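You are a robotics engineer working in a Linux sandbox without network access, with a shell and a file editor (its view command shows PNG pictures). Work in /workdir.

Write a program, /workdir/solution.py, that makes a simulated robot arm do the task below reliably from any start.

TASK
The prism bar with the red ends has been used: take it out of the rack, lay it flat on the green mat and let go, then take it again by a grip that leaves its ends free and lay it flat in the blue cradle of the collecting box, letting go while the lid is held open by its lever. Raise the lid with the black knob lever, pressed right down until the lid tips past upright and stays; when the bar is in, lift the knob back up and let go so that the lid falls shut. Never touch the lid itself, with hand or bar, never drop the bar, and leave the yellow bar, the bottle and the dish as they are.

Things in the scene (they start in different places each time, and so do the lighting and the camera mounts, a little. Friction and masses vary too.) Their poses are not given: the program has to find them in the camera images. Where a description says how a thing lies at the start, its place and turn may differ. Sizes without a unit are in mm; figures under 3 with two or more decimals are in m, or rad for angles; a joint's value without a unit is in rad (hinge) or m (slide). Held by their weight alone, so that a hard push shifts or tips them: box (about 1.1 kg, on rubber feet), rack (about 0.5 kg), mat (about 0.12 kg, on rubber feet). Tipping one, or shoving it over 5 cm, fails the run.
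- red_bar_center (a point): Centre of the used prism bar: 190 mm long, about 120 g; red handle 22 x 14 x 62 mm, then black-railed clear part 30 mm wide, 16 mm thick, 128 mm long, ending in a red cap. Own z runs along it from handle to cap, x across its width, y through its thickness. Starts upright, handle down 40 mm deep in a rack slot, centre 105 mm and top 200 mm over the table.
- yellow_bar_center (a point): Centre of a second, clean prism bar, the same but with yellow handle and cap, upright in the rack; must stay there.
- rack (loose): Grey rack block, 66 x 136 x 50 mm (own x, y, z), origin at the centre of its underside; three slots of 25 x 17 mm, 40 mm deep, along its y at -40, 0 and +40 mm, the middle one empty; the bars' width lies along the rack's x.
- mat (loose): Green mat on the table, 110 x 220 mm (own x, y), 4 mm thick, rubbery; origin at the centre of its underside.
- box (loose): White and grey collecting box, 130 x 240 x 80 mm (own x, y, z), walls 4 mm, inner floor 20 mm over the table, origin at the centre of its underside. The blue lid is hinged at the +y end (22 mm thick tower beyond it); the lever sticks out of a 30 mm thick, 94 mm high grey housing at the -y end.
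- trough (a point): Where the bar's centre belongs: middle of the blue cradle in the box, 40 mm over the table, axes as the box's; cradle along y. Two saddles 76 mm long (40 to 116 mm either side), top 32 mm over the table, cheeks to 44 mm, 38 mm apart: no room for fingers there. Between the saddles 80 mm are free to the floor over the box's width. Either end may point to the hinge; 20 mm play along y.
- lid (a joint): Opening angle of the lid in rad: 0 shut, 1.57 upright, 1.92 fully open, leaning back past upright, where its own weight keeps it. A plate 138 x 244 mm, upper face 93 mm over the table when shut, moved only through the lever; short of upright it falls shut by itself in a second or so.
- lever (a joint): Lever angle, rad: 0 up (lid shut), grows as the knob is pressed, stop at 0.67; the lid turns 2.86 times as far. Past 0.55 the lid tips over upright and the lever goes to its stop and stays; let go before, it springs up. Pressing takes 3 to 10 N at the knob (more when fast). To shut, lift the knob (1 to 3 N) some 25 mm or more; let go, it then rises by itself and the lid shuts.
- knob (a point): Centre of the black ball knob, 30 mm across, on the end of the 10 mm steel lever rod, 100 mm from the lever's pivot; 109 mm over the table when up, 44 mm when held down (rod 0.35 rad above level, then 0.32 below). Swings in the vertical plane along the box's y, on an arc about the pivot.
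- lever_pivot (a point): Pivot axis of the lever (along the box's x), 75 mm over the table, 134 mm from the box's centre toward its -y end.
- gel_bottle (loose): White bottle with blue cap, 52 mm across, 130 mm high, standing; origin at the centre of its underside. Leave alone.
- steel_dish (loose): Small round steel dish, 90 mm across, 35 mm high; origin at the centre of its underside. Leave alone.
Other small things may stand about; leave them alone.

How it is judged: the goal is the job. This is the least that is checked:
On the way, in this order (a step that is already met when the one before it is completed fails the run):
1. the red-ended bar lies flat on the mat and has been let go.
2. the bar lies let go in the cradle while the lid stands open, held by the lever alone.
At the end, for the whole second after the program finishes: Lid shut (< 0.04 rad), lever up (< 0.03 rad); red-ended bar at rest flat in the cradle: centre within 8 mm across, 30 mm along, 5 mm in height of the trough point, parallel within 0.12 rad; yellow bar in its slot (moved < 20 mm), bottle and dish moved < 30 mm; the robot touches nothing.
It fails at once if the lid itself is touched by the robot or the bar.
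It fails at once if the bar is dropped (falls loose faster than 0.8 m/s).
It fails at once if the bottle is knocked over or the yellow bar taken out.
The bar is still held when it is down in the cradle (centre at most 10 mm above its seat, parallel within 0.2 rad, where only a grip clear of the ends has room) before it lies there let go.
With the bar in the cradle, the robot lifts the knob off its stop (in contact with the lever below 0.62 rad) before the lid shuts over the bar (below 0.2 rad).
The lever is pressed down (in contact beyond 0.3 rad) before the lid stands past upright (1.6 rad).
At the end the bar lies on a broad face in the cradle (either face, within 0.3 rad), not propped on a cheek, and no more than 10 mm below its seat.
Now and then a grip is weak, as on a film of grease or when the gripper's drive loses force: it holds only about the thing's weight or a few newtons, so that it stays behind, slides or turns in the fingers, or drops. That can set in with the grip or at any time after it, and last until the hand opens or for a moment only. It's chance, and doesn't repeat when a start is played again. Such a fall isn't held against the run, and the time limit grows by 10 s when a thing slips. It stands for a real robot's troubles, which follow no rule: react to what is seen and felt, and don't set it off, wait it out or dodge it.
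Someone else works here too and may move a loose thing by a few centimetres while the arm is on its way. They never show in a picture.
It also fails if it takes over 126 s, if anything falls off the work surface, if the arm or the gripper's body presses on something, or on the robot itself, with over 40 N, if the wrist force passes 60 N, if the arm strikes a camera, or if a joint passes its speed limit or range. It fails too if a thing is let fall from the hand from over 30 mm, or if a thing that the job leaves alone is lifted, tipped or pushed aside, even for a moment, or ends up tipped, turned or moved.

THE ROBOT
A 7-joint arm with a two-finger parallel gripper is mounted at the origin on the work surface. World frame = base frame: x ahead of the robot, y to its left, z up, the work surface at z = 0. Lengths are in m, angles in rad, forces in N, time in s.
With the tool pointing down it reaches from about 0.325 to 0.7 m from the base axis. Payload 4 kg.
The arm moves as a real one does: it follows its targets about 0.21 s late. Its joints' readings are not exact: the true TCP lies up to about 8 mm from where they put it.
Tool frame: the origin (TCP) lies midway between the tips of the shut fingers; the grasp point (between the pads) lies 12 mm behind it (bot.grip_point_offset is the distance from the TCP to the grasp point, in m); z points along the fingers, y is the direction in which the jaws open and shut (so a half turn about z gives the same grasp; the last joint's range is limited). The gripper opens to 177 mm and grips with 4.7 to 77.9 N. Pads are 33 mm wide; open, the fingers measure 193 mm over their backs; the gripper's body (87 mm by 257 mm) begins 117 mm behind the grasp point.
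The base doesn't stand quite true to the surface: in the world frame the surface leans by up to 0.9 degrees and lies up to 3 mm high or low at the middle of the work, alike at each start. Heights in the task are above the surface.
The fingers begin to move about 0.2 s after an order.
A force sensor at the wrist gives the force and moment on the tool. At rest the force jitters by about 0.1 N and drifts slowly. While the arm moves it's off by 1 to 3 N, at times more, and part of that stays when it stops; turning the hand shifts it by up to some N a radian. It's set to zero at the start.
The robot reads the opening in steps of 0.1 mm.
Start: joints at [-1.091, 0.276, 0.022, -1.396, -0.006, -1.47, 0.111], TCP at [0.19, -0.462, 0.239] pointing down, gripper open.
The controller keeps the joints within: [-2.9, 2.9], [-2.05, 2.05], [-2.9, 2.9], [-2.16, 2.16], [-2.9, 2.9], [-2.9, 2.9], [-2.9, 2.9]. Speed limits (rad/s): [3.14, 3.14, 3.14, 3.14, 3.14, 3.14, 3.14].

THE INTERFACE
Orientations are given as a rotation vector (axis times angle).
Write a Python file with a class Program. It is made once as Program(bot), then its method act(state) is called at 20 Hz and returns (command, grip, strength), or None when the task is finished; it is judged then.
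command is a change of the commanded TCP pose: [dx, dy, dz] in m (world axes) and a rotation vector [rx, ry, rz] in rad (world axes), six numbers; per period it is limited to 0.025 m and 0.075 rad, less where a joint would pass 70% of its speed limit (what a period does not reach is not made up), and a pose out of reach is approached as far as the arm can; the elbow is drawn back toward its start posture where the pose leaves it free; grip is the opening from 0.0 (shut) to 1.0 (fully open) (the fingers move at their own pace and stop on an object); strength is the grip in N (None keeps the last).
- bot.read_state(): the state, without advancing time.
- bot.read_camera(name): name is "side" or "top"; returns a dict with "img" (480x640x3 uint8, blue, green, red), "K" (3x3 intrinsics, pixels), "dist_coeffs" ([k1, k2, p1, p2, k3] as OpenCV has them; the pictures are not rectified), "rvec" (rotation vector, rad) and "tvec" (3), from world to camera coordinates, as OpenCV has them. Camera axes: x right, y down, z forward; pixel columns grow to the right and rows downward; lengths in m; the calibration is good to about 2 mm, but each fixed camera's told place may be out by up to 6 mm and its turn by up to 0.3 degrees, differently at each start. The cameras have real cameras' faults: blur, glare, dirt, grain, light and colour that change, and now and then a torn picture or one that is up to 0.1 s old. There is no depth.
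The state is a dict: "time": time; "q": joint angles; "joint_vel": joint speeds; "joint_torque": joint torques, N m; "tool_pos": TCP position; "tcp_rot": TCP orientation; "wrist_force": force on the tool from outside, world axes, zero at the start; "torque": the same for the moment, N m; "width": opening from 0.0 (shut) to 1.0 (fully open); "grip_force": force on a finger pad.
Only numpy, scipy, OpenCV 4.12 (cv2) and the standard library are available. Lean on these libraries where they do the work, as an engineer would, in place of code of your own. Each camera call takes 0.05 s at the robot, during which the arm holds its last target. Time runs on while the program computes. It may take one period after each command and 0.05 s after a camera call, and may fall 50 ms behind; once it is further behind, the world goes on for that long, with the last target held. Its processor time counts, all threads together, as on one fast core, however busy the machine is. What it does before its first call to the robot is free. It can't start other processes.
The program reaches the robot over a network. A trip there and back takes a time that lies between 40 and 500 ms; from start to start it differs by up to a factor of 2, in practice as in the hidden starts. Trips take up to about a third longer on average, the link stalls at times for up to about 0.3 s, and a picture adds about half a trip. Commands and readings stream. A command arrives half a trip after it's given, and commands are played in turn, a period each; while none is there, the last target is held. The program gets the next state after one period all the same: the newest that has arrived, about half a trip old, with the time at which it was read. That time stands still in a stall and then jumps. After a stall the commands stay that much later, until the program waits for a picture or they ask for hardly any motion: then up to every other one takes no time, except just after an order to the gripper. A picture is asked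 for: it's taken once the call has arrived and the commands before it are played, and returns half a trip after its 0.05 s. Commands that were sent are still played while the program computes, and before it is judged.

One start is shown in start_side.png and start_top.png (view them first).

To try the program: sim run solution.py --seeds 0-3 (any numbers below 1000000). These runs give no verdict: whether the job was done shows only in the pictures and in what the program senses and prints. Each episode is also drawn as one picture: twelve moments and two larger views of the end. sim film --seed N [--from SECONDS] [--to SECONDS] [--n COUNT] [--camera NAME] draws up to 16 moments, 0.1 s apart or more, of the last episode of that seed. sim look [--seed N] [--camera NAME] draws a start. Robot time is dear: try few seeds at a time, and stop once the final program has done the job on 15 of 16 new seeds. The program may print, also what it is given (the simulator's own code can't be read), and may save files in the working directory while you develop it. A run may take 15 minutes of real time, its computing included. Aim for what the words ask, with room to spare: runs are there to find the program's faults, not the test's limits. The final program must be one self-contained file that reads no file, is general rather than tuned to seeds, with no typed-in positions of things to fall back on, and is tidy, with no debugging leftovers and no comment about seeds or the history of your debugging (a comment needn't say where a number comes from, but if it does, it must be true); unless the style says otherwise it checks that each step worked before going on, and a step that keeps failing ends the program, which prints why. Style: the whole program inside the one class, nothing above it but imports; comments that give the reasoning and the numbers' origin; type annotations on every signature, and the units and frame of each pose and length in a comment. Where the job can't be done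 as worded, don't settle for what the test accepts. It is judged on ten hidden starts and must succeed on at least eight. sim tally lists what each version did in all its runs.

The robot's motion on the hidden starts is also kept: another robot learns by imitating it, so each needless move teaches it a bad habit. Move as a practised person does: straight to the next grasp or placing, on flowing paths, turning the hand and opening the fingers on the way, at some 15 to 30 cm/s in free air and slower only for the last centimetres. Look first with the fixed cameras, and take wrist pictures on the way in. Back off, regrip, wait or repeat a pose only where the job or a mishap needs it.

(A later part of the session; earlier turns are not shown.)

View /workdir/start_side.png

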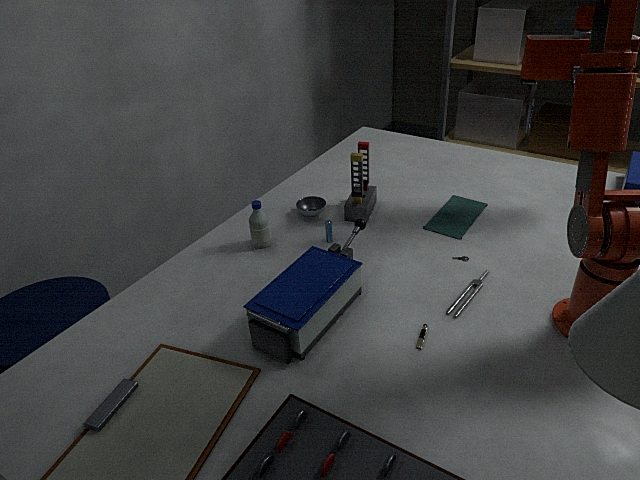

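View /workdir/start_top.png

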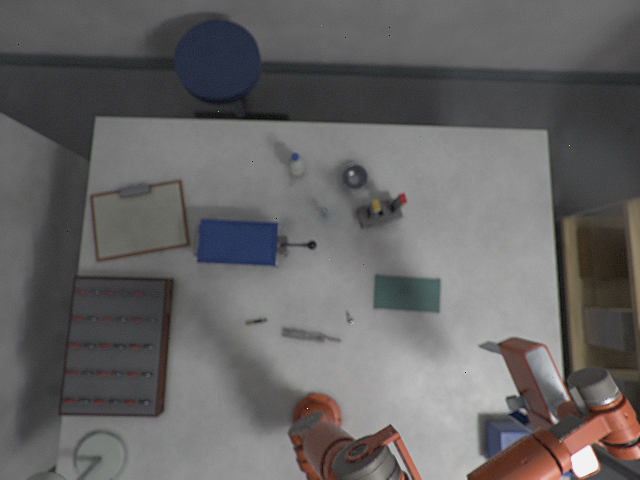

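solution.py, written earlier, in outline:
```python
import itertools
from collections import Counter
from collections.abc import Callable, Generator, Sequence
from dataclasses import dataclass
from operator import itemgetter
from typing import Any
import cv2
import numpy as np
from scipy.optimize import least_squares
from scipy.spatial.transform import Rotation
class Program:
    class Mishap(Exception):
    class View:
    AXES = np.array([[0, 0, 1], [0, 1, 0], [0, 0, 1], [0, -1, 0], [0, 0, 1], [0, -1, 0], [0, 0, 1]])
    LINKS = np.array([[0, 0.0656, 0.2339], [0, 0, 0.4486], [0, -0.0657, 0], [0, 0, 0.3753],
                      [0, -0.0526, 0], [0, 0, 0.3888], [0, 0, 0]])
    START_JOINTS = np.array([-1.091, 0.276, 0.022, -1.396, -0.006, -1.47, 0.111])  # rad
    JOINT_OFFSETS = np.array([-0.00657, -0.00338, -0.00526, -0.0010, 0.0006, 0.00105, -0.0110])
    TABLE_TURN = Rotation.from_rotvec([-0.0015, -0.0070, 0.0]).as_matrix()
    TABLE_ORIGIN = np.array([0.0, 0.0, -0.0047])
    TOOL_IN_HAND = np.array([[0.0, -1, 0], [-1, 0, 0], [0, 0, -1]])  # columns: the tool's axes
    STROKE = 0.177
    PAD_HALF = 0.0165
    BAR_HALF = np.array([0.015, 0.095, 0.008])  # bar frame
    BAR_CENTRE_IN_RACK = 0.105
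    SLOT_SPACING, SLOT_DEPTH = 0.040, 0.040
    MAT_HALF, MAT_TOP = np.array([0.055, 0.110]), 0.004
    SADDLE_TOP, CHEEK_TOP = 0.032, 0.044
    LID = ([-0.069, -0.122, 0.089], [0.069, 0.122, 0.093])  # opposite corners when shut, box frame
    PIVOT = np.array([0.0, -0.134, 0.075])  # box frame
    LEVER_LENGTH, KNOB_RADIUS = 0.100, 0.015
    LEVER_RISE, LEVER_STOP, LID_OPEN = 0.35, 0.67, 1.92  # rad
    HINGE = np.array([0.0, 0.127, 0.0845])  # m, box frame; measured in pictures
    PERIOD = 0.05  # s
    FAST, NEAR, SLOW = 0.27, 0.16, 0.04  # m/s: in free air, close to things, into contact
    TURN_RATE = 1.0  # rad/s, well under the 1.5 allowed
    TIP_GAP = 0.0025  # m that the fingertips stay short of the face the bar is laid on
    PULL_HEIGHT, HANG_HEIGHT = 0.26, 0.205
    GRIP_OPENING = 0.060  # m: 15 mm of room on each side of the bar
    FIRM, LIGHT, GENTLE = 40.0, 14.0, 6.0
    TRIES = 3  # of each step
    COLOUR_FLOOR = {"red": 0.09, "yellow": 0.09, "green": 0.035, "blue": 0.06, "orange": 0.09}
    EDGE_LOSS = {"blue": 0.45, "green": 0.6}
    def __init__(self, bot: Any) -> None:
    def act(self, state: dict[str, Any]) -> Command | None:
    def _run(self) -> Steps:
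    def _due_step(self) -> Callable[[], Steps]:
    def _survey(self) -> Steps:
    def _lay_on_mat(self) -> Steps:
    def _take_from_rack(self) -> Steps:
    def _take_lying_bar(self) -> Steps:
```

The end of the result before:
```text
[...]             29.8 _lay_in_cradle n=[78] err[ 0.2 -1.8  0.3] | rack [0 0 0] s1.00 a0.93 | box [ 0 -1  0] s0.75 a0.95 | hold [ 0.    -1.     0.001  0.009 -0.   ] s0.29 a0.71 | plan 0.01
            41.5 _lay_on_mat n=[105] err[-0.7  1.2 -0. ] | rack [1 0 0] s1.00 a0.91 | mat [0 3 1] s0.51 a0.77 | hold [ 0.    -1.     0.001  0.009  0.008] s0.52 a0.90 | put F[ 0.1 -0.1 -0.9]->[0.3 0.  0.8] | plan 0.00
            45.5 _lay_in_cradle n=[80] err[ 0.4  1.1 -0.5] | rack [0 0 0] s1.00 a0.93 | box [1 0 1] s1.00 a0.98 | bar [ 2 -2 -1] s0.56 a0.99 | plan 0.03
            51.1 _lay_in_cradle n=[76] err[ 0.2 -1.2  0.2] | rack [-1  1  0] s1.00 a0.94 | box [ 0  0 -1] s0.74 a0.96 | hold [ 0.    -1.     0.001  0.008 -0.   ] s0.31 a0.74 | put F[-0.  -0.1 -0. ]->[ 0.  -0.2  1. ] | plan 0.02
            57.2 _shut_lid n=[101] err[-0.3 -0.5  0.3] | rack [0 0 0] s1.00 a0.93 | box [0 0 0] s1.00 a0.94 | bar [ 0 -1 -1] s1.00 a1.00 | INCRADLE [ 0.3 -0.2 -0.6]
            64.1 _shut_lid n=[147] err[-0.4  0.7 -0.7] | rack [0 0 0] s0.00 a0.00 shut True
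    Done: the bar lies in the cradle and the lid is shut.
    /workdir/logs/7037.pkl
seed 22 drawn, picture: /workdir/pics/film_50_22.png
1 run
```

```bash
cd /workdir/dev && export OPENBLAS_NUM_THREADS=1; cat replay.py show.py; cat > q.py <<'E'
import pickle,numpy as np,sys
sys.path.insert(0,'/workdir')
from solution import Program
np.set_printoptions(suppress=True,linewidth=200)
L=pickle.load(open(f'../logs/{sys.argv[1]}.pkl','rb'))
class B:
    def read_state(s): return L['log'][0][0]
p=Program(B())
a,b,k=float(sys.argv[2]),float(sys.argv[3]),int(sys.argv[4])
for n,c,st in L['pics']:
    if a<st['time']<b: p.state=st;print('PIC',n,round(st['time'],2),(p._measured_pose()*1000).round(1),np.abs(st['joint_vel']).max().round(3))
for st,pose,_ in L['log'][::k]:
    if a<st['time']<b: p.state=st;print(round(st['time'],2),(pose*1000).round(1),((p._measured_pose()-pose)*1000).round(1),np.round(st['wrist_force'],1),np.round(st['torque'],2))
E
python3 q.py 17963 3.2 5.2 1; python3 q.py 7037 29 38.3 2
```

View /workdir/pics/film_50_22.png

```text
import sys; sys.path.insert(0,'/workdir')
from common import *
from solution import Program
class Bot:
    def __init__(s,L): s.L=L; s.i=0
    def read_state(s): return s.L['pics'][s.i][2]
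    def read_camera(s,n): assert s.L['pics'][s.i][0]==n; return s.L['pics'][s.i][1]
def load(k):
    L=pickle.load(open(f'/workdir/logs/{k}.pkl','rb'));b=Bot(L);p=Program(b);list(p._survey())
    def view(i):
        b.i=i;v=p._picture(L['pics'][i][0]);p._correct_camera(v);return v
    return L,p,view
import sys
from common import *
L=pickle.load(open(f'../logs/{sys.argv[1]}.pkl','rb'));sel=[int(a) for a in sys.argv[2:]] or range(1,len(L['pics']))
T=[]
for i in sel:
    n,c,st=L['pics'][i];S=2;x0,y0=(170,130) if n=='top' else (200,110)
    im=cv2.resize(c['img'][y0:y0+230,x0:x0+320],None,fx=S,fy=S,interpolation=cv2.INTER_CUBIC)
    for j,nm,U,free in L['over']:
        if nm==n and (j==i or (j==i+1 and n=='side' and L['pics'][j][0]=='top')):
            for u in U: cv2.polylines(im,[cv2.convexHull(np.round((u-[x0,y0]+.5)*S-.5).astype(np.int32))],True,(0,255,0),1)
            m=cv2.resize(free[y0:y0+230,x0:x0+320],None,fx=S,fy=S,interpolation=0);cv2.drawContours(im,cv2.findContours(1-m,0,1)[0],-1,(255,255,0),1)
    cv2.putText(im,'%d %.1f'%(i,st['time']),(5,15),0,.6,(0,0,255),2);T.append(im)
while len(T)%3: T.append(T[0]*0)
cv2.imwrite('../m.png',np.vstack([np.hstack(T[i:i+3]) for i in range(0,len(T),3)]))
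log=L['log'];t=np.array([l[0]['time'] for l in log]);P=np.array([l[0]['tool_pos'] for l in log]);C=np.array([l[1] for l in log])
plot([('P',t,P),('v',t,np.r_[0,np.linalg.norm(np.diff(C[:,:3],axis=0),axis=1)*20]),('q',t,[l[0]['q'] for l in log]),('F',t,[l[0]['wrist_force'] for l in log]),('T',t,[l[0]['torque'] for l in log]),('w',t,np.c_[np.clip([l[0]['width']*177 for l in log],0,65),[l[0]['grip_force'] for l in log]])],'../m2.png',H=190)
PIC top 4.27 [ 599.8 -171.5  132.3  490.1 1017.1   60.1] 0.01
3.25 [ 619.3 -157.7  130.   506.5 1070.8   60. ] [-113.6  -61.6   46.9  -35.1 -264.9   23.7] [-0.4  0.1 -1.5] [ 0.75  0.36 -0.01]
3.29 [ 619.3 -157.7  128.3  506.5 1070.8   60. ] [-102.9  -57.6   46.9  -34.7 -243.8   21.4] [-0.3 -0.2 -2.9] [0.8  0.34 0.02]
3.33 [ 619.3 -157.7  127.6  506.5 1070.8   60. ] [ -92.8  -53.8   46.   -35.  -222.2   18.8] [-0.5  0.5 -2.9] [0.79 0.36 0.  ]
3.4 [ 619.3 -157.7  127.4  506.5 1070.8   60. ] [ -77.3  -47.9   43.6  -35.1 -187.9   15.2] [-0.2 -0.7 -2.7] [0.81 0.36 0.02]
3.44 [ 619.3 -157.7  127.4  506.5 1070.8   60. ] [ -68.2  -44.1   41.9  -34.2 -167.2   12.9] [-0.2 -0.1 -3.1] [0.83 0.36 0.02]
3.49 [ 619.3 -157.7  127.4  506.5 1070.8   60. ] [ -58.   -39.3   39.3  -32.7 -144.1   10.1] [-0.2 -0.5 -3.7] [0.83 0.36 0.03]
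3.54 [ 619.3 -157.7  127.4  506.5 1070.8   60. ] [ -48.8  -34.3   36.1  -30.8 -123.7    7.6] [ 1.   0.7 -3.9] [0.86 0.36 0.05]
3.6 [ 619.3 -157.7  127.4  506.5 1070.8   60. ] [ -39.8  -28.6   31.5  -28.1 -103.8    4.8] [ 1.2  0.3 -3.5] [0.88 0.38 0.06]
3.64 [ 619.3 -157.7  127.4  506.5 1070.8   60. ] [-34.6 -24.6  27.9 -25.6 -92.4   3.4] [ 0.4  0.5 -4.1] [0.9  0.39 0.06]
3.68 [ 619.3 -157.9  127.4  506.5 1070.8   60. ] [-30.4 -21.1  23.9 -23.8 -83.8   2.1] [ 1.1  1.5 -3.9] [0.98 0.39 0.13]
4.42 [ 619.7 -158.4  127.   506.6 1070.8   60. ] [-20.4 -13.1   4.5 -13.7 -54.3   0.1] [-0.2 -0.  -3.6] [0.9  0.45 0.01]
4.46 [ 620.4 -159.7  126.2  506.6 1070.8   60. ] [-21.3 -12.    5.2 -13.5 -54.2   0.1] [-0.3 -0.2 -3.7] [ 0.89  0.44 -0.  ]
4.51 [ 621.8 -162.   124.7  506.7 1070.8   60. ] [-22.8  -9.8   6.7 -13.2 -54.2   0.1] [-0.4 -0.1 -3.4] [ 0.9   0.45 -0.  ]
4.54 [ 623.8 -165.5  122.3  506.8 1070.8   60. ] [-25.   -6.4   8.9 -13.1 -54.2   0.1] [-0.2  0.2 -3.6] [0.89 0.44 0.  ]
4.61 [ 626.5 -170.1  119.4  506.9 1070.8   60. ] [-27.8  -2.1  11.9 -13.2 -54.2   0.1] [-0.1 -0.2 -3.8] [0.91 0.44 0.01]
4.66 [ 629.6 -175.4  115.9  507.  1070.8   60. ] [-31.    2.9  15.3 -13.4 -54.2   0.1] [-0.3 -0.4 -3.8] [0.9  0.44 0.01]
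4.72 [ 632.7 -180.6  112.5  507.2 1070.8   60. ] [-33.9   7.8  18.2 -14.6 -52.6   0.1] [-1.4 -0.1 -2.2] [ 0.81  0.42 -0.05]
4.77 [ 635.4 -185.2  109.5  507.3 1070.8   60. ] [-34.6  12.4  19.6 -11.  -42.4   0.1] [-0.9 -2.9 -3.9] [ 0.78  0.5  -0.2 ]
4.8 [ 637.5 -188.8  107.2  507.4 1070.8   60. ] [-33.6  18.2  20.8  -6.  -35.3   0.1] [ 0.5  0.5 -3.8] [0.96 0.46 0.02]
4.85 [ 639.  -191.4  105.5  507.5 1070.8   60. ] [-30.4  24.1  21.5   0.1 -24.6   0.1] [ 0.1 -0.1 -4. ] [0.93 0.43 0.04]
4.91 [ 640.  -193.2  104.3  507.5 1070.8   60. ] [-26.8  29.6  21.4   6.3 -15.7   0.1] [-0.9  1.8 -4. ] [1.   0.46 0.07]
4.96 [ 640.9 -194.7  103.3  507.5 1070.8   60. ] [-24.5  31.7  21.1   8.  -10.5   0.1] [-0.9 -0.5 -4. ] [ 0.87  0.43 -0.01]
5.02 [ 641.7 -196.1  102.5  507.5 1070.8   60. ] [-22.1  32.6  20.3  10.9  -5.5   0.1] [-0.2  0.8 -3.8] [0.99 0.46 0.06]
5.07 [ 642.5 -197.6  101.5  507.5 1070.8   60. ] [-20.3  32.1  19.5  11.8  -2.4   0.1] [-0.5  0.2 -3.3] [0.94 0.44 0.02]
5.1 [ 643.3 -199.   100.6  507.5 1070.8   60. ] [-19.2  31.6  18.8  11.8  -1.7   0.1] [-0.2  0.6 -3.9] [0.96 0.45 0.04]
5.17 [ 644.  -200.3   99.8  507.5 1070.8   60. ] [-16.4  27.4  16.1  10.6  -0.6   0.1] [ 0.8  0.2 -4.3] [0.94 0.44 0.03]
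PIC top 29.78 [579.4 120.5 122.8  70.2   1.6  29.8] 0.018
29.12 [579.2 122.5 122.5  72.2   0.    0. ] [-4.1 -8.   4.3 -6.2 -1.7 29.8] [-0.7  0.8 -0.9] [ 0.05 -0.   -0.02]
30.02 [579.  125.  121.8  72.2   0.    0. ] [ 0.6 -3.6  0.9 -1.1  0.8 29.8] [-0.5 -0.  -0.9] [ 0.01  0.04 -0.01]
30.11 [578.4 133.2 119.7  72.3   0.    0. ] [  1.2 -11.5   3.   -0.5   0.7  29.8] [-0.6  0.1 -1.1] [ 0.01  0.03 -0.01]
30.22 [577.4 147.2 116.   72.4   0.    0. ] [  2.3 -25.2   6.7  -0.2   0.6  29.8] [-0.4  0.1 -1. ] [0.01 0.03 0.  ]
30.32 [576.2 162.6 111.9  72.5   0.    0. ] [  3.4 -40.5  10.8  -0.1   0.6  29.8] [-0.5  0.2 -1.2] [0.01 0.04 0.  ]
30.4 [575.4 174.  106.3  72.6   0.    0. ] [  4.3 -51.9  16.4  -0.2   0.6  29.8] [-0.4  0.2 -1.2] [ 0.    0.03 -0.  ]
30.52 [575.  179.1  96.7  72.7   0.    0. ] [  4.6 -56.5  25.9   0.1   0.7  29.8] [-0.2 -0.1 -1.2] [-0.01  0.03  0.  ]
30.62 [574.9 180.   82.5  72.7   0.    0. ] [  4.4 -54.8  39.3   0.    0.9  29.8] [-0.3 -0.5 -1.1] [-0.05  0.03 -0.01]
30.69 [574.9 180.   68.6  72.7   0.    0. ] [  3.7 -50.5  52.1  -0.6   1.3  29.8] [-0.1 -0.6 -0.8] [-0.08  0.01 -0.  ]
30.79 [574.9 180.   59.9  72.7   0.    0. ] [  2.3 -40.2  58.   -0.7   1.1  29.8] [-0.7 -0.8 -1. ] [-0.05  0.02  0.  ]
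30.9 [574.9 180.   55.9  72.7   0.    0. ] [  1.8 -25.4  58.   -0.6  -0.7  29.8] [-0.9  0.3 -0.9] [ 0.02  0.03 -0.01]
31.01 [574.9 180.   53.1  72.7   0.    0. ] [  1.  -11.3  55.2   2.   -1.7  29.8] [-1.5 -0.5 -1.2] [-0.01  0.08 -0.01]
31.11 [574.9 180.   50.2  72.7   0.    0. ] [ 3.4 -0.4 51.3  5.4 -5.4 29.8] [-0.4  0.3  0.3] [ 0.14  0.08 -0.01]
31.19 [574.9 180.   47.2  72.7   0.    0. ] [ 3.2  0.9 44.4  3.7 -3.3 29.8] [-0.7 -0.3 -1.2] [ 0.02  0.06 -0.  ]
31.28 [574.9 180.   44.3  72.7   0.    0. ] [ 2.1  0.7 35.2  1.9 -1.4 29.8] [-0.8  0.3 -1.4] [0.   0.03 0.  ]
31.38 [574.9 180.   41.4  72.7   0.    0. ] [ 1.5  0.2 28.2  1.  -0.1 29.8] [-0.1  0.9 -2.1] [0.01 0.05 0.01]
31.52 [574.9 180.   38.5  72.7   0.    0. ] [ 1.5 -0.7 22.5 -0.2  1.2 29.8] [-0.2 -0.1 -1. ] [ 0.01  0.03 -0.  ]
31.62 [574.9 180.   36.3  72.7   0.    0. ] [ 1.8 -1.7 20.7 -1.5  2.2 29.8] [ 0.  -0.1 -1.3] [-0.03  0.01  0.01]
31.71 [574.9 180.   35.6  72.7   0.    0. ] [ 1.7 -2.3 18.3 -3.3  1.8 29.8] [-0.6 -0.3 -1.1] [-0.01  0.03 -0.01]
31.79 [574.9 180.   35.5  72.7   0.    0. ] [ 1.3 -1.8 15.7 -2.5  1.4 29.8] [-0.3 -0.4 -1.1] [-0.01  0.02 -0.01]
31.91 [574.9 180.   35.5  72.7   0.    0. ] [ 0.8 -0.7 12.1 -1.1  0.8 29.8] [-1.   0.1 -1.8] [ 0.02  0.05 -0.01]
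32.01 [574.9 180.   35.5  72.7   0.    0. ] [ 0.5 -0.3  9.1 -0.4  0.7 29.8] [-0.9 -0.2 -1.1] [-0.    0.04 -0.02]
32.1 [574.9 180.   35.5  72.7   0.    0. ] [ 0.4 -0.1  6.4  0.   0.6 29.8] [-0.3  0.2 -1.6] [ 0.    0.05 -0.01]
32.21 [574.9 180.   35.5  72.7   0.    0. ] [ 0.3  0.2  4.1  0.7  1.  29.8] [-0.2  0.1  1.7] [-0.13  0.02 -0.01]
32.32 [574.9 180.   35.5  72.7   0.    0. ] [ 0.1  0.4  2.5  2.   1.2 29.8] [-0.5  0.1  4.4] [-0.14  0.02 -0.02]
32.4 [574.9 180.   35.5  72.7   0.    0. ] [ 0.1  0.4  2.5  2.1  1.6 29.8] [-1.2 -0.3  8.8] [-0.2   0.25 -0.02]
32.48 [574.9 180.   35.5  72.7   0.    0. ] [ 0.1  0.4  2.4  2.1  1.7 29.8] [-1.5 -0.4 10. ] [-0.21  0.32 -0.02]
32.6 [574.9 180.   35.5  72.7   0.    0. ] [ 0.1  0.4  2.4  2.1  1.8 29.8] [-1.5 -0.4 11.1] [-0.21  0.31 -0.02]
32.68 [574.9 180.   35.5  72.7   0.    0. ] [ 0.1  0.4  2.4  2.1  1.8 29.8] [-1.4 -0.3 11.8] [-0.2   0.27 -0.03]
32.79 [574.9 180.   35.7  72.7   0.    0. ] [ 0.1  0.4  2.3  2.1  1.8 29.8] [-1.2 -0.1 12.4] [-0.18  0.2  -0.02]
32.89 [574.9 180.   38.4  72.7   0.    0. ] [ 0.1  0.4 -0.4  2.1  1.8 29.8] [-0.8 -0.  12.8] [-0.15  0.13 -0.02]
33.02 [574.9 180.   46.9  72.7   0.    0. ] [ 0.1  0.4 -9.   2.1  1.8 29.8] [-0.5  0.1 13.3] [-0.12  0.05 -0.03]
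33.11 [574.7 180.   58.4  72.7   0.    0. ] [  0.3   0.4 -20.5   2.2   1.8  29.8] [-0.2  0.1 13.7] [-0.1  -0.01 -0.04]
33.18 [573.8 179.9  63.6  72.7   0.    0. ] [  1.2   0.5 -25.7   2.2   1.8  29.8] [-0.1  0.1 14.3] [-0.1   0.   -0.04]
33.25 [572.5 179.8  61.1  72.7   0.    0. ] [  2.5   0.6 -23.2   2.2   1.8  29.8] [-0.1  0.1 14.5] [-0.1   0.01 -0.04]
33.42 [571.6 179.8  56.4  72.7   0.    0. ] [  3.4   0.7 -18.5   2.2   1.8  29.8] [-0.2 -0.  13.4] [-0.14  0.01 -0.04]
33.49 [571.4 179.8  53.1  72.7   0.    0. ] [  3.6   0.7 -15.2   2.2   1.6  29.8] [-0.1 -0.3 10.4] [-0.23 -0.01 -0.04]
33.58 [571.4 179.8  50.2  72.7   0.    0. ] [  3.5   0.7 -12.1   3.6   0.9  29.8] [1.  0.1 1.7] [-0.11 -0.25 -0.01]
33.68 [571.4 179.8  47.2  72.7   0.    0. ] [-0.2 -1.1 -5.8  5.7  3.  29.8] [-0.8  0.1 -1.9] [ 0.02  0.06 -0.01]
33.77 [571.4 179.8  44.3  72.7   0.    0. ] [ 0.5 -1.3  5.1  3.6  3.1 29.8] [-0.8  0.1 -0.4] [ 0.01  0.02 -0.01]
33.91 [571.4 179.8  41.4  72.7   0.    0. ] [ 2.6  0.5 16.7  2.3 -0.2 29.8] [-0.5  0.1 -0.6] [0.   0.04 0.  ]
34.0 [571.4 179.8  38.5  72.7   0.    0. ] [ 1.5  0.3 20.5  1.5  0.4 29.8] [-0.8  0.1 -0.4] [-0.    0.04 -0.01]
34.09 [571.4 179.8  36.3  72.7   0.    0. ] [ 1.   0.4 21.2  1.1  0.2 29.8] [-0.4  0.5 -1.2] [-0.    0.04 -0.01]
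34.2 [571.4 179.8  35.6  72.7   0.    0. ] [ 0.9  0.5 20.1  0.8 -0.5 29.8] [-0.3  0.4 -0.9] [-0.    0.03  0.01]
34.3 [571.4 179.8  35.5  72.7   0.    0. ] [ 1.1  0.5 18.   0.5 -0.8 29.8] [-0.2  0.6 -0.9] [ 0.01  0.02 -0.  ]
34.42 [571.4 179.8  35.5  72.7   0.    0. ] [ 0.6  0.3 13.7  0.1 -0.5 29.8] [-0.4 -0.1 -1.4] [-0.01  0.03 -0.01]
34.52 [571.4 179.8  35.5  72.7   0.    0. ] [ 0.4  0.2  9.9 -0.2 -0.1 29.8] [-0.7  0.7 -1.8] [ 0.01  0.04 -0.  ]
34.59 [571.4 179.8  35.5  72.7   0.    0. ] [ 0.3  0.2  7.3 -0.4  0.1 29.8] [-0.   0.4 -1. ] [-0.01  0.02 -0.  ]
34.71 [571.4 179.8  35.5  72.7   0.    0. ] [ 0.2  0.1  3.8 -0.4  0.3 29.8] [-0.4  0.1 -1.6] [-0.01  0.03 -0.  ]
34.8 [571.4 179.8  35.5  72.7   0.    0. ] [ 0.1  0.1  2.6 -0.6  0.7 29.8] [-0.8  0.2  3.1] [-0.13  0.15 -0.01]
34.91 [571.4 179.8  35.5  72.7   0.    0. ] [ 0.4  0.1  2.5 -5.3  1.3 29.8] [-2.1  0.1  8.6] [-0.24  0.5  -0.  ]
35.01 [571.4 179.8  35.5  72.7   0.    0. ] [ 0.4  0.2  2.5 -5.4  1.7 29.8] [-2.3 -0.2  9.5] [-0.34  0.59 -0.01]
35.1 [571.4 179.8  35.5  72.7   0.    0. ] [ 0.4  0.2  2.5 -5.5  1.5 29.8] [-2.5 -0.3 10. ] [-0.3   0.63 -0.  ]
35.2 [571.4 179.8  35.5  72.7   0.    0. ] [ 0.4  0.1  2.5 -5.5  1.5 29.8] [-2.6 -0.1 10.3] [-0.29  0.63 -0.01]
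35.3 [571.4 179.8  35.7  72.7   0.    0. ] [ 0.4  0.2  2.3 -5.5  1.5 29.8] [-2.4 -0.  10.6] [-0.29  0.62 -0.01]
35.4 [571.4 179.8  38.4  72.7   0.    0. ] [ 0.4  0.2 -0.4 -5.5  1.5 29.8] [-2.3 -0.  10.7] [-0.28  0.59 -0.01]
35.5 [571.4 179.8  46.9  72.7   0.    0. ] [ 0.4  0.1 -9.  -5.5  1.5 29.8] [-2.2 -0.  10.9] [-0.27  0.57 -0.01]
35.62 [571.8 179.8  58.4  72.7   0.    0. ] [ -0.    0.1 -20.4  -5.4   1.5  29.8] [-2.1  0.1 11.2] [-0.26  0.53 -0.01]
35.71 [573.6 179.9  63.6  72.7   0.    0. ] [ -1.8  -0.  -25.7  -5.4   1.5  29.8] [-1.9  0.2 11.3] [-0.25  0.51 -0.01]
35.81 [576.2 180.1  61.1  72.7   0.    0. ] [ -4.5  -0.2 -23.1  -5.4   1.5  29.8] [-1.8  0.1 11.2] [-0.24  0.48 -0.02]
35.92 [578.  180.2  56.4  72.7   0.    0. ] [ -6.3  -0.3 -18.5  -5.4   1.5  29.8] [-1.2  0.2 10.6] [-0.21  0.33 -0.02]
36.0 [578.4 180.3  53.1  72.7   0.    0. ] [ -6.6  -0.4 -15.1  -5.3   1.5  29.8] [-0.   0.3  7.2] [-0.21 -0.05 -0.01]
36.1 [578.4 180.3  50.2  72.7   0.    0. ] [ -8.3  -1.  -10.8   1.    1.7  29.8] [-0.4 -0.3 -2.2] [ 0.01  0.05 -0.  ]
36.2 [578.4 180.3  47.2  72.7   0.    0. ] [-8.4 -1.5  0.9  3.1  2.9 29.8] [-0.7  0.3 -0.8] [ 0.02  0.06 -0.01]
36.32 [578.4 180.3  44.3  72.7   0.    0. ] [-6.5 -0.6 12.7  2.9  2.5 29.8] [-0.9 -0.3  0. ] [-0.    0.04 -0.02]
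36.41 [578.4 180.3  41.4  72.7   0.    0. ] [-4.2  0.2 18.   2.4  0.8 29.8] [-1.   0.4 -1.4] [0.01 0.06 0.  ]
36.5 [578.4 180.3  38.5  72.7   0.    0. ] [-1.9  0.7 21.6  1.3 -0.8 29.8] [-0.1  0.2 -0.1] [0.01 0.01 0.  ]
36.6 [578.4 180.3  36.3  72.7   0.    0. ] [-1.1  0.4 20.9  0.2 -1.  29.8] [-0.5  0.3 -0.7] [-0.    0.04  0.  ]
36.66 [578.4 180.3  35.6  72.7   0.    0. ] [-0.4  0.2 19.9 -0.6 -1.  29.8] [-0.4 -0.7 -1.5] [-0.04  0.03 -0.01]
36.78 [578.4 180.3  35.5  72.7   0.    0. ] [ 1.4  1.1 16.4 -0.6 -2.2 29.8] [-0.5  0.3 -0.4] [-0.01  0.   -0.01]
36.88 [578.4 180.3  35.5  72.7   0.    0. ] [ 1.9  1.5 13.7 -1.2 -2.2 29.8] [-0.7  1.   4.5] [-0.01  0.05 -0.01]
37.01 [578.4 180.3  35.5  72.7   0.    0. ] [ 1.5  2.3  9.9  3.2 -1.1 29.8] [-1.3  0.7 13.5] [-0.06 -0.02  0.01]
37.11 [578.4 180.3  35.5  72.7   0.    0. ] [ 1.5  2.3  9.6  3.8 -0.2 29.9] [-4.4  0.1 22.4] [-0.27  0.83  0.01]
37.22 [578.4 180.3  35.5  72.7   0.    0. ] [ 0.9  1.9  7.9  4.   0.1 30.4] [-6.6  0.3 24.3] [0.03 1.45 0.05]
37.3 [578.4 180.3  35.5  72.7   0.    0. ] [ 0.7  1.8  6.9  4.   0.3 30.7] [-7.7  0.2 24.9] [0.05 1.62 0.03]
37.4 [578.4 180.3  35.5  72.7   0.    0. ] [ 0.7  1.7  6.3  3.9  0.4 30.9] [-8.1  0.3 26.4] [0.11 1.77 0.03]
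37.5 [578.4 180.3  35.5  72.7   0.    0. ] [ 0.7  1.7  6.2  4.   0.4 30.9] [-8.5  0.4 27.3] [0.13 1.87 0.01]
37.6 [578.4 180.3  35.5  72.7   0.    0. ] [ 0.7  1.7  6.2  4.1  0.5 30.9] [-8.6  0.5 27.4] [0.14 1.91 0.01]
37.69 [578.4 180.3  35.5  72.7   0.    0. ] [ 0.7  1.6  6.2  4.2  0.6 30.9] [-8.7  0.5 27.7] [ 0.15  1.92 -0.  ]
37.82 [578.4 180.3  35.6  72.7   0.    0. ] [ 0.7  1.6  6.1  4.3  0.7 30.9] [-8.8  0.7 27.8] [0.17 1.93 0.  ]
37.91 [578.4 180.3  38.1  72.7   0.    0. ] [ 0.7  1.6  3.6  4.4  0.8 30.9] [-8.8  0.8 27.6] [ 0.19  1.95 -0.01]
38.0 [578.4 180.3  46.8  72.7   0.    0. ] [ 0.7  1.7 -5.1  4.   0.8 31.1] [-8.5  0.6 27.9] [ 0.16  1.91 -0.01]
38.11 [578.4 180.3  63.8  72.7   0.    0. ] [  0.7   1.7 -22.1   3.7   0.7  31.1] [-8.3  0.8 27.7] [ 0.2   1.81 -0.01]
38.22 [578.3 180.1  86.2  72.7   0.    0. ] [  0.8   1.8 -44.5   3.8   0.7  31.1] [-8.5  0.7 27.8] [ 0.19  1.87 -0.  ]
```

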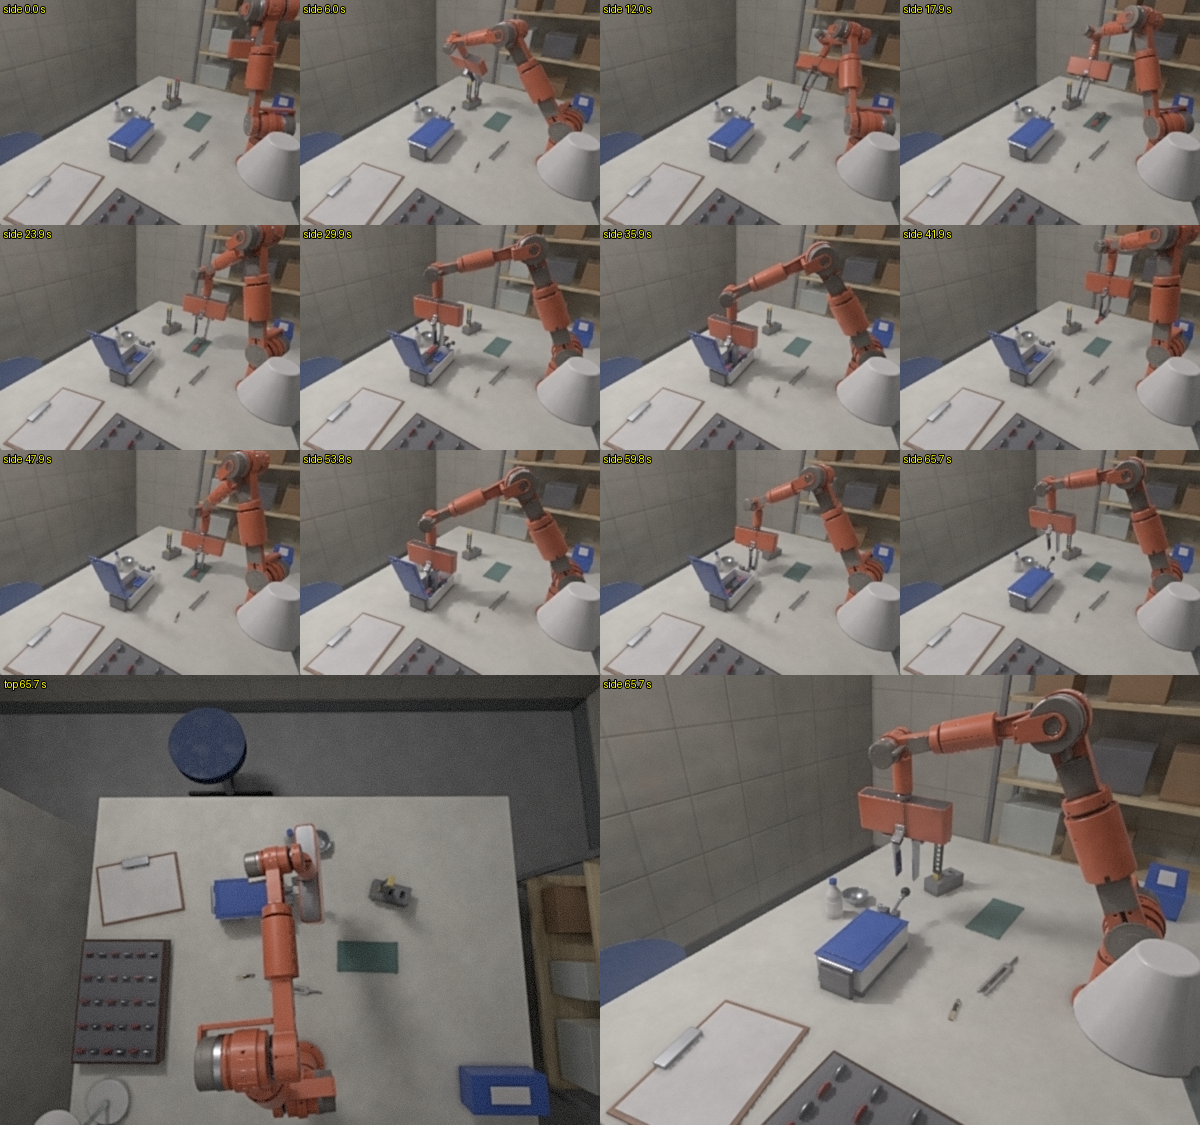

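```bash
cd /workdir/dev && export OPENBLAS_NUM_THREADS=1; python3 q.py 7037 24.9 27.6 3;echo; python3 q.py 7037 46.1 48.8 3; echo;python3 q.py 7037 52.9 54.4 3; python3 - <<'E'
import pickle,numpy as np
np.set_printoptions(suppress=True,linewidth=200)
L=pickle.load(open('../logs/17963.pkl','rb'))
for st,pose,_ in L['log'][10:72:3]: print(round(st['time'],2),np.round(st['q'],2),np.round(st['joint_vel'],2),pose.round(2))
for st,pose,_ in pickle.load(open('../logs/7037.pkl','rb'))['log'][::4]:
    if 25.5<st['time']<29 or 46.8<st['time']<50: print(round(st['time'],2),round(st['width']*177,1),round(st['grip_force'],1),end=' | ')
E
```

```text
25.03 [ 367.8 -248.5   14.4  -21.     0.    60. ] [ 0.9  0.8 51.1  0.4  0.7  0.1] [-1.   0.3  1. ] [ 0.    0.04 -0.  ]
25.12 [ 367.8 -248.5    8.9  -21.     0.    60. ] [ 1.   0.5 53.9  0.   1.2  0.1] [-1.2  0.4  0.6] [ 0.01  0.05 -0.01]
25.33 [ 367.8 -248.5    6.6  -21.     0.    60. ] [ 0.8  0.4 35.9  0.9  0.9  0.1] [-0.2 -0.2  0.2] [0.   0.02 0.  ]
25.48 [ 367.8 -248.5    7.1  -21.     0.     0. ] [ 0.2  0.2 20.8  0.6  0.4 60.1] [-0.2  0.9  0.3] [-0.    0.04 -0.01]
25.62 [ 367.8 -248.5    7.1  -21.     0.     0. ] [ 0.2 -0.  11.3  0.3  0.7 60.1] [-1.   0.2 -0.2] [-0.    0.03 -0.01]
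25.78 [ 367.8 -248.5    7.1  -21.     0.     0. ] [ 0.3 -0.1  4.9  0.3  0.9 60.1] [-0.3  0.5 -0. ] [0.   0.03 0.  ]
25.93 [ 367.8 -248.5    7.1  -21.     0.     0. ] [ 0.3 -0.1  1.4  0.3  0.9 60.1] [-0.5 -0.2  0.2] [-0.01  0.02  0.  ]
26.07 [ 367.8 -248.5    7.1  -21.     0.     0. ] [ 0.3 -0.1  0.4  0.2  0.8 60.1] [-0.5  0.3  0.2] [-0.    0.02  0.  ]
26.23 [ 367.8 -248.5    7.1  -21.     0.     0. ] [ 0.3 -0.1  0.2  0.2  0.7 36.7] [-0.6  0.2  0.4] [-0.01  0.02  0.  ]
26.38 [ 367.8 -248.5    8.   -21.     0.     0. ] [ 0.4 -0.1 -0.7  0.1  0.8 29.9] [-0.4  0.3  0.6] [ 0.03  0.   -0.  ]
26.51 [ 368.2 -247.7   18.8  -20.8    0.     0. ] [ -0.1  -0.8 -11.5  -0.1   0.7  29.9] [-0.7  0.2  0.7] [-0.04  0.07 -0.  ]
26.67 [ 373.3 -238.2   47.8  -18.5    0.     0. ] [ -5.1 -10.3 -40.5  -2.4   0.7  29.9] [-0.4  0.2  2.1] [-0.06  0.03 -0.01]
26.83 [ 383.6 -214.4   82.5  -12.8    0.     0. ] [-15.4 -34.1 -75.2  -8.1   0.6  29.9] [-0.5  0.2  2.7] [-0.07  0.04  0.  ]
26.98 [ 393.7 -181.6  110.    -5.5    0.     0. ] [ -25.5  -66.9 -102.8  -15.4    0.6   29.9] [-0.5  0.   2.8] [-0.08  0.05 -0.  ]
27.09 [ 402.6 -143.3  124.7    2.7    0.     0. ] [ -37.1 -103.6 -114.8  -24.9   -3.2   29.9] [ 0.1  0.6 -2.8] [0.02 0.04 0.  ]
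27.27 [ 411.9 -103.8  127.1   11.2    0.     0. ] [ -41.9 -137.2  -92.6  -35.2   -2.9   29.9] [-0.8 -0.2 -1.8] [-0.1   0.07 -0.  ]
27.43 [424.6 -66.1 127.1  19.7   0.    0. ] [ -45.1 -157.7  -62.1  -40.8   -2.7   29.9] [-0.8 -0.3 -0.8] [-0.07  0.05 -0.  ]
27.54 [443.  -31.3 127.1  28.3   0.    0. ] [ -55.1 -171.7  -39.2  -45.2   -3.1   29.9] [-0.4 -0.7 -0.7] [-0.02  0.01 -0.01]

46.3 [ 370.8 -240.5   16.3  -22.6    0.    60. ] [-1.9  2.4 50.2  0.9 -0.1  0.1] [-0.7  0.8 -0.1] [0.03 0.03 0.  ]
46.44 [ 370.8 -240.5   10.6  -22.6    0.    60. ] [-1.   1.9 54.9  1.   0.7  0.1] [-0.8  0.   1.5] [-0.01  0.04  0.  ]
46.6 [ 370.8 -240.5    6.9  -22.6    0.    60. ] [ 0.1  0.4 44.5  2.1  3.5  0.1] [-0.4  0.6 -0.1] [-0.02  0.05  0.01]
46.74 [ 370.8 -240.5    7.1  -22.6    0.     0. ] [-0.1  0.2 27.1  1.3  1.8 60.1] [-0.2  0.3  0.7] [-0.01  0.03  0.  ]
46.9 [ 370.8 -240.5    7.1  -22.6    0.     0. ] [ 0.  -0.1 14.3  0.6  1.1 60.1] [-0.5  0.2 -0. ] [-0.    0.03 -0.  ]
47.03 [ 370.8 -240.5    7.1  -22.6    0.     0. ] [ 0.2 -0.2  7.7  0.4  1.1 60.1] [-0.4  1.   0.5] [-0.    0.02  0.  ]
47.21 [ 370.8 -240.5    7.1  -22.6    0.     0. ] [ 0.2 -0.2  2.   0.3  0.9 60.1] [-0.5  0.2  0.5] [-0.01  0.02 -0.  ]
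47.37 [ 370.8 -240.5    7.1  -22.6    0.     0. ] [ 0.3 -0.1  0.5  0.3  0.9 60.1] [-0.4  0.4  0.2] [0.   0.02 0.01]
47.52 [ 370.8 -240.5    7.1  -22.6    0.     0. ] [ 0.3 -0.   0.2  0.4  0.7 38.3] [-0.4  0.2  0.4] [-0.01  0.02 -0.  ]
47.65 [ 370.8 -240.5    8.   -22.6    0.     0. ] [ 0.2  0.  -0.7 -1.3  0.3 29.9] [-0.5  0.3  1.5] [-0.04  0.08 -0.  ]
47.77 [ 371.2 -239.8   18.8  -22.4    0.     0. ] [ -0.2  -0.7 -11.5  -1.5   0.1  29.9] [-0.6  0.2  2. ] [-0.07  0.09  0.  ]
47.97 [ 376.4 -230.2   47.8  -19.9    0.     0. ] [ -5.4 -10.3 -40.6  -4.   -0.1  29.9] [-1.2  0.5  5.5] [-0.03  0.19  0.  ]
48.09 [ 386.8 -206.2   82.4  -13.9    0.     0. ] [-15.8 -34.2 -75.1 -10.   -0.3  29.9] [-1.3  0.5  6.9] [0.   0.26 0.  ]
48.26 [ 397.  -173.3  109.9   -6.2    0.     0. ] [ -26.   -67.1 -102.6  -17.7   -0.4   29.9] [-1.6  1.1  8.1] [0.13 0.33 0.  ]
48.4 [ 406.1 -134.8  124.6    2.6    0.     0. ] [ -36.7 -104.9 -115.2  -27.8   -2.    29.9] [-0.8  0.7 -3. ] [0.01 0.04 0.01]
48.52 [415.9 -95.2 127.1  11.6   0.    0. ] [ -47.3 -141.6 -103.2  -39.4   -4.1   29.9] [-0.7  0.5 -0.8] [-0.01  0.03 -0.01]
48.71 [429.6 -57.5 127.1  20.7   0.    0. ] [ -49.5 -162.9  -67.7  -45.6   -1.8   29.9] [-0.4  0.8 -1.1] [-0.08  0.04 -0.  ]

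52.92 [575.4 179.9  35.8  73.    0.    0. ] [ 1.8 -1.9 19.5 -2.2  2.  29.9] [-0.6  0.4 -1.2] [0.02 0.04 0.  ]
53.07 [575.4 179.9  35.5  73.    0.    0. ] [ 1.3 -1.7 15.1 -2.5  1.4 29.9] [-0.8  0.6 -1.3] [ 0.01  0.03 -0.  ]
53.22 [575.4 179.9  35.5  73.    0.    0. ] [ 0.7 -0.6 10.4 -0.7  0.8 29.9] [-0.4  0.3 -0.8] [-0.    0.02  0.  ]
53.37 [575.4 179.9  35.5  73.    0.    0. ] [ 0.4 -0.1  5.9 -0.   0.6 29.9] [ 0.1  0.6 -0.3] [-0.    0.01  0.01]
53.52 [575.4 179.9  35.5  73.    0.    0. ] [ 0.2  0.1  2.1  0.3  0.6 29.9] [-0.1  0.4 -1. ] [0.   0.02 0.01]
53.65 [575.4 179.9  35.5  73.    0.   48. ] [  0.2   0.1   0.8   0.3   0.5 -18.1] [-0.4 -0.1 -1.1] [ 0.    0.03 -0.  ]
53.82 [575.4 179.9  35.5  73.    0.   48. ] [  0.1   0.1   0.3   0.3   0.5 -18.1] [ 0.   0.1 -0.9] [0.   0.02 0.01]
53.98 [575.4 179.9  35.5  73.    0.   48. ] [ -0.1   0.    0.    0.3   0.6 -18.1] [-0.3  0.2 -0.9] [-0.    0.01  0.  ]
54.12 [575.4 179.9  35.5  73.    0.   48. ] [ -0.2  -0.1  -0.1   1.6   0.7 -18.1] [-0.6  0.5 -0.5] [0.   0.01 0.01]
54.26 [575.4 179.9  35.6  73.    0.   48. ] [ -0.4  -0.1  -0.3   2.6   0.7 -14.9] [-0.5 -0.  -0.2] [ 0.    0.05 -0.  ]
1.18 [-1.09  0.28  0.03 -1.4  -0.   -1.47  0.11] [-0.    0.    0.    0.    0.02 -0.   -0.  ] [ 0.24 -0.42  0.23  0.41  0.13  0.16]
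1.35 [-1.09  0.27  0.03 -1.41 -0.   -1.45  0.11] [ 0.11 -0.11 -0.09 -0.19 -0.    0.18  0.11] [ 0.26 -0.39  0.22  0.42  0.21  0.15]
1.5 [-1.06  0.24  0.02 -1.46 -0.   -1.41  0.15] [ 0.33 -0.34  0.01 -0.52 -0.05  0.47  0.33] [ 0.29 -0.36  0.22  0.43  0.29  0.15]
1.63 [-1.    0.18  0.03 -1.54 -0.02 -1.33  0.21] [ 0.5  -0.51  0.11 -0.76 -0.14  0.59  0.58] [ 0.31 -0.33  0.21  0.43  0.37  0.14]
1.75 [-0.93  0.12  0.04 -1.64 -0.04 -1.25  0.28] [ 0.6  -0.57  0.11 -0.85 -0.24  0.73  0.73] [ 0.34 -0.3   0.21  0.44  0.44  0.13]
1.95 [-0.81  0.01  0.08 -1.81 -0.11 -1.11  0.46] [ 0.6  -0.54  0.28 -0.85 -0.43  0.69  1.03] [ 0.37 -0.27  0.2   0.45  0.52  0.12]
2.08 [-0.74 -0.06  0.12 -1.92 -0.17 -1.02  0.61] [ 0.55 -0.46  0.41 -0.8  -0.57  0.61  1.24] [ 0.4  -0.25  0.19  0.46  0.6   0.11]
2.14 [-0.7  -0.09  0.15 -1.97 -0.21 -0.98  0.69] [ 0.53 -0.4   0.46 -0.77 -0.63  0.57  1.33] [ 0.44 -0.23  0.19  0.47  0.68  0.1 ]
2.38 [-0.5  -0.14  0.19 -2.12 -0.4  -0.88  1.05] [ 1.5   0.02 -0.57 -0.35 -0.91  0.23  1.43] [ 0.48 -0.22  0.18  0.47  0.76  0.09]
2.53 [-0.32 -0.13  0.1  -2.15 -0.51 -0.86  1.2 ] [ 1.04  0.1  -0.61 -0.1  -0.52  0.06  0.76] [ 0.51 -0.21  0.18  0.48  0.84  0.09]
2.7 [-0.08 -0.09 -0.06 -2.16 -0.61 -0.85  1.36] [ 1.78  0.36 -1.14 -0.02 -0.77  0.09  1.24] [ 0.55 -0.19  0.17  0.49  0.92  0.08]
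2.85 [ 0.17 -0.02 -0.22 -2.16 -0.74 -0.83  1.56] [ 1.41  0.56 -0.84 -0.   -0.86  0.15  1.32] [ 0.59 -0.18  0.16  0.5   0.99  0.07]
2.99 [ 0.32  0.07 -0.29 -2.16 -0.86 -0.81  1.74] [ 0.71  0.62 -0.23  0.01 -0.87  0.1   1.25] [ 0.61 -0.16  0.15  0.5   1.05  0.06]
3.14 [ 0.4   0.16 -0.31 -2.15 -0.99 -0.8   1.92] [ 0.36  0.67 -0.05  0.11 -0.82  0.02  1.12] [ 0.62 -0.16  0.14  0.51  1.07  0.06]
3.29 [ 0.44  0.27 -0.31 -2.13 -1.11 -0.8   2.08] [ 0.25  0.7   0.    0.2  -0.71 -0.06  1.05] [ 0.62 -0.16  0.13  0.51  1.07  0.06]
3.44 [ 0.48  0.37 -0.31 -2.09 -1.2  -0.82  2.23] [ 0.22  0.66  0.    0.24 -0.55 -0.17  0.86] [ 0.62 -0.16  0.13  0.51  1.07  0.06]
3.6 [ 0.51  0.46 -0.31 -2.06 -1.27 -0.84  2.35] [ 0.17  0.52  0.01  0.14 -0.37 -0.1   0.64] [ 0.62 -0.16  0.13  0.51  1.07  0.06]
4.42 [ 0.53  0.57 -0.31 -2.05 -1.36 -0.84  2.49] [ 0.    0.   -0.01 -0.01 -0.    0.    0.  ] [ 0.62 -0.16  0.13  0.51  1.07  0.06]
4.54 [ 0.53  0.57 -0.31 -2.05 -1.36 -0.84  2.49] [-0.  0. -0. -0. -0.  0. -0.] [ 0.62 -0.17  0.12  0.51  1.07  0.06]
4.72 [ 0.53  0.57 -0.31 -2.05 -1.36 -0.85  2.49] [ 0.01  0.17 -0.    0.05 -0.05 -0.09  0.14] [ 0.63 -0.18  0.11  0.51  1.07  0.06]
4.85 [ 0.54  0.61 -0.31 -2.03 -1.37 -0.87  2.52] [ 0.1   0.26  0.02  0.16 -0.1  -0.14  0.17] [ 0.64 -0.19  0.11  0.51  1.07  0.06]
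25.52 60.1 0.0 | 25.73 60.1 0.0 | 25.93 60.1 0.0 | 26.12 55.6 0.0 | 26.33 29.9 14.0 | 26.51 29.9 14.0 | 26.71 29.9 14.0 | 26.92 29.9 14.0 | 27.09 29.9 14.0 | 27.32 29.9 14.0 | 27.51 29.9 14.0 | 27.71 29.9 14.0 | 27.91 29.8 14.0 | 28.11 29.8 14.0 | 28.33 29.8 14.0 | 28.5 29.8 14.0 | 28.71 29.8 14.0 | 28.93 29.8 14.0 | 46.9 60.1 0.0 | 47.11 60.1 0.0 | 47.3 60.1 0.0 | 47.52 38.3 0.0 | 47.71 29.9 14.0 | 47.92 29.9 14.0 | 48.09 29.9 14.0 | 48.31 29.9 14.0 | 48.48 29.9 14.0 | 48.71 29.9 14.0 | 48.88 29.9 14.0 | 49.07 29.9 14.0 | 49.32 29.9 14.0 | 49.48 29.9 14.0 | 49.68 29.9 14.0 | 49.91 29.9 14.0 |
```

```bash
cd /workdir/dev && export OPENBLAS_NUM_THREADS=1; cat > rm.py <<'E'
import pickle,numpy as np,sys,glob
sys.path.insert(0,'/workdir')
from solution import Program
np.set_printoptions(suppress=True,linewidth=200)
R=[]
for f in glob.glob('../logs/*.pkl'):
    L=pickle.load(open(f,'rb'))
    if not isinstance(L,dict) or 'log' not in L or len(L['log'])<50: continue
    class B:
        def read_state(s): return L['log'][0][0]
    p=Program(B())
    for l in L['log'][::6]:
        p.state=l[0];R.append(np.r_[p._measured_pose(),l[0]['q']])
R=np.array(R);poses=R[:,:6];q=R[:,6:]
upper, fore = p.LINKS[1, 2], p.LINKS[3, 2]
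true=np.sqrt(upper**2+fore**2+2*upper*fore*np.cos(q[:,3]))
back = p._frames(poses)[..., 2]
w0 = poses[:, :3] + p.LINKS[5, 2] * back - [0, 0, p.LINKS[0, 2]]
def fa(wrist):
    distance = np.linalg.norm(wrist, axis=1)
    dip = np.arccos(np.clip((distance ** 2 + fore ** 2 - upper ** 2) / (2 * distance * fore), -1, 1))
    slope = np.arcsin(wrist[:, 2] / distance) - dip
    bearing = np.arctan2(wrist[:, 1], wrist[:, 0])
    return distance,np.c_[np.cos(slope) * np.cos(bearing), np.cos(slope) * np.sin(bearing), np.sin(slope)]
d0,f=fa(w0);print(len(R),np.percentile(d0-true,[0,1,50,99,100]),np.percentile(np.arccos(-np.sum(f*back,1))+q[:,5],[0,1,50,99,100]))
for sg in(1,-1):
    w=w0;ff=f
    for it in range(2):
        s=np.cross(ff,back);s/=np.linalg.norm(s,axis=1,keepdims=True);w=w0+sg*.0526*s;d,ff=fa(w)
        print(sg,it,np.percentile(d-true,[0,1,50,99,100]).round(3),np.percentile(np.arccos(-np.sum(ff*back,1))+q[:,5],[0,1,50,99,100]).round(2))
print('q range',q.min(0).round(2),q.max(0).round(2), (q[:,3]<-2.12).mean())
E
python3 rm.py
```

```text
1877 [-0.00847489 -0.00677109  0.00766871  0.04583604  0.05998768] [-0.06994522 -0.00854425  0.01543748  0.12207817  0.22974729]
1 0 [-0.032 -0.019  0.01   0.083  0.095] [-0.04 -0.01  0.02  0.14  0.26]
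1 1 [-0.036 -0.023  0.005  0.079  0.089] [-0.04 -0.01  0.01  0.13  0.26]
-1 0 [-0.026 -0.01   0.011  0.024  0.033] [-0.1  -0.02  0.02  0.14  0.2 ]
-1 1 [-0.031 -0.015  0.006  0.019  0.027] [-0.1  -0.03  0.01  0.13  0.2 ]
q range [-1.37 -0.13 -0.46 -2.16 -1.55 -2.2   0.11] [ 0.58  1.2   0.55 -0.46  0.74 -0.51  2.62] 0.004794885455514118
```

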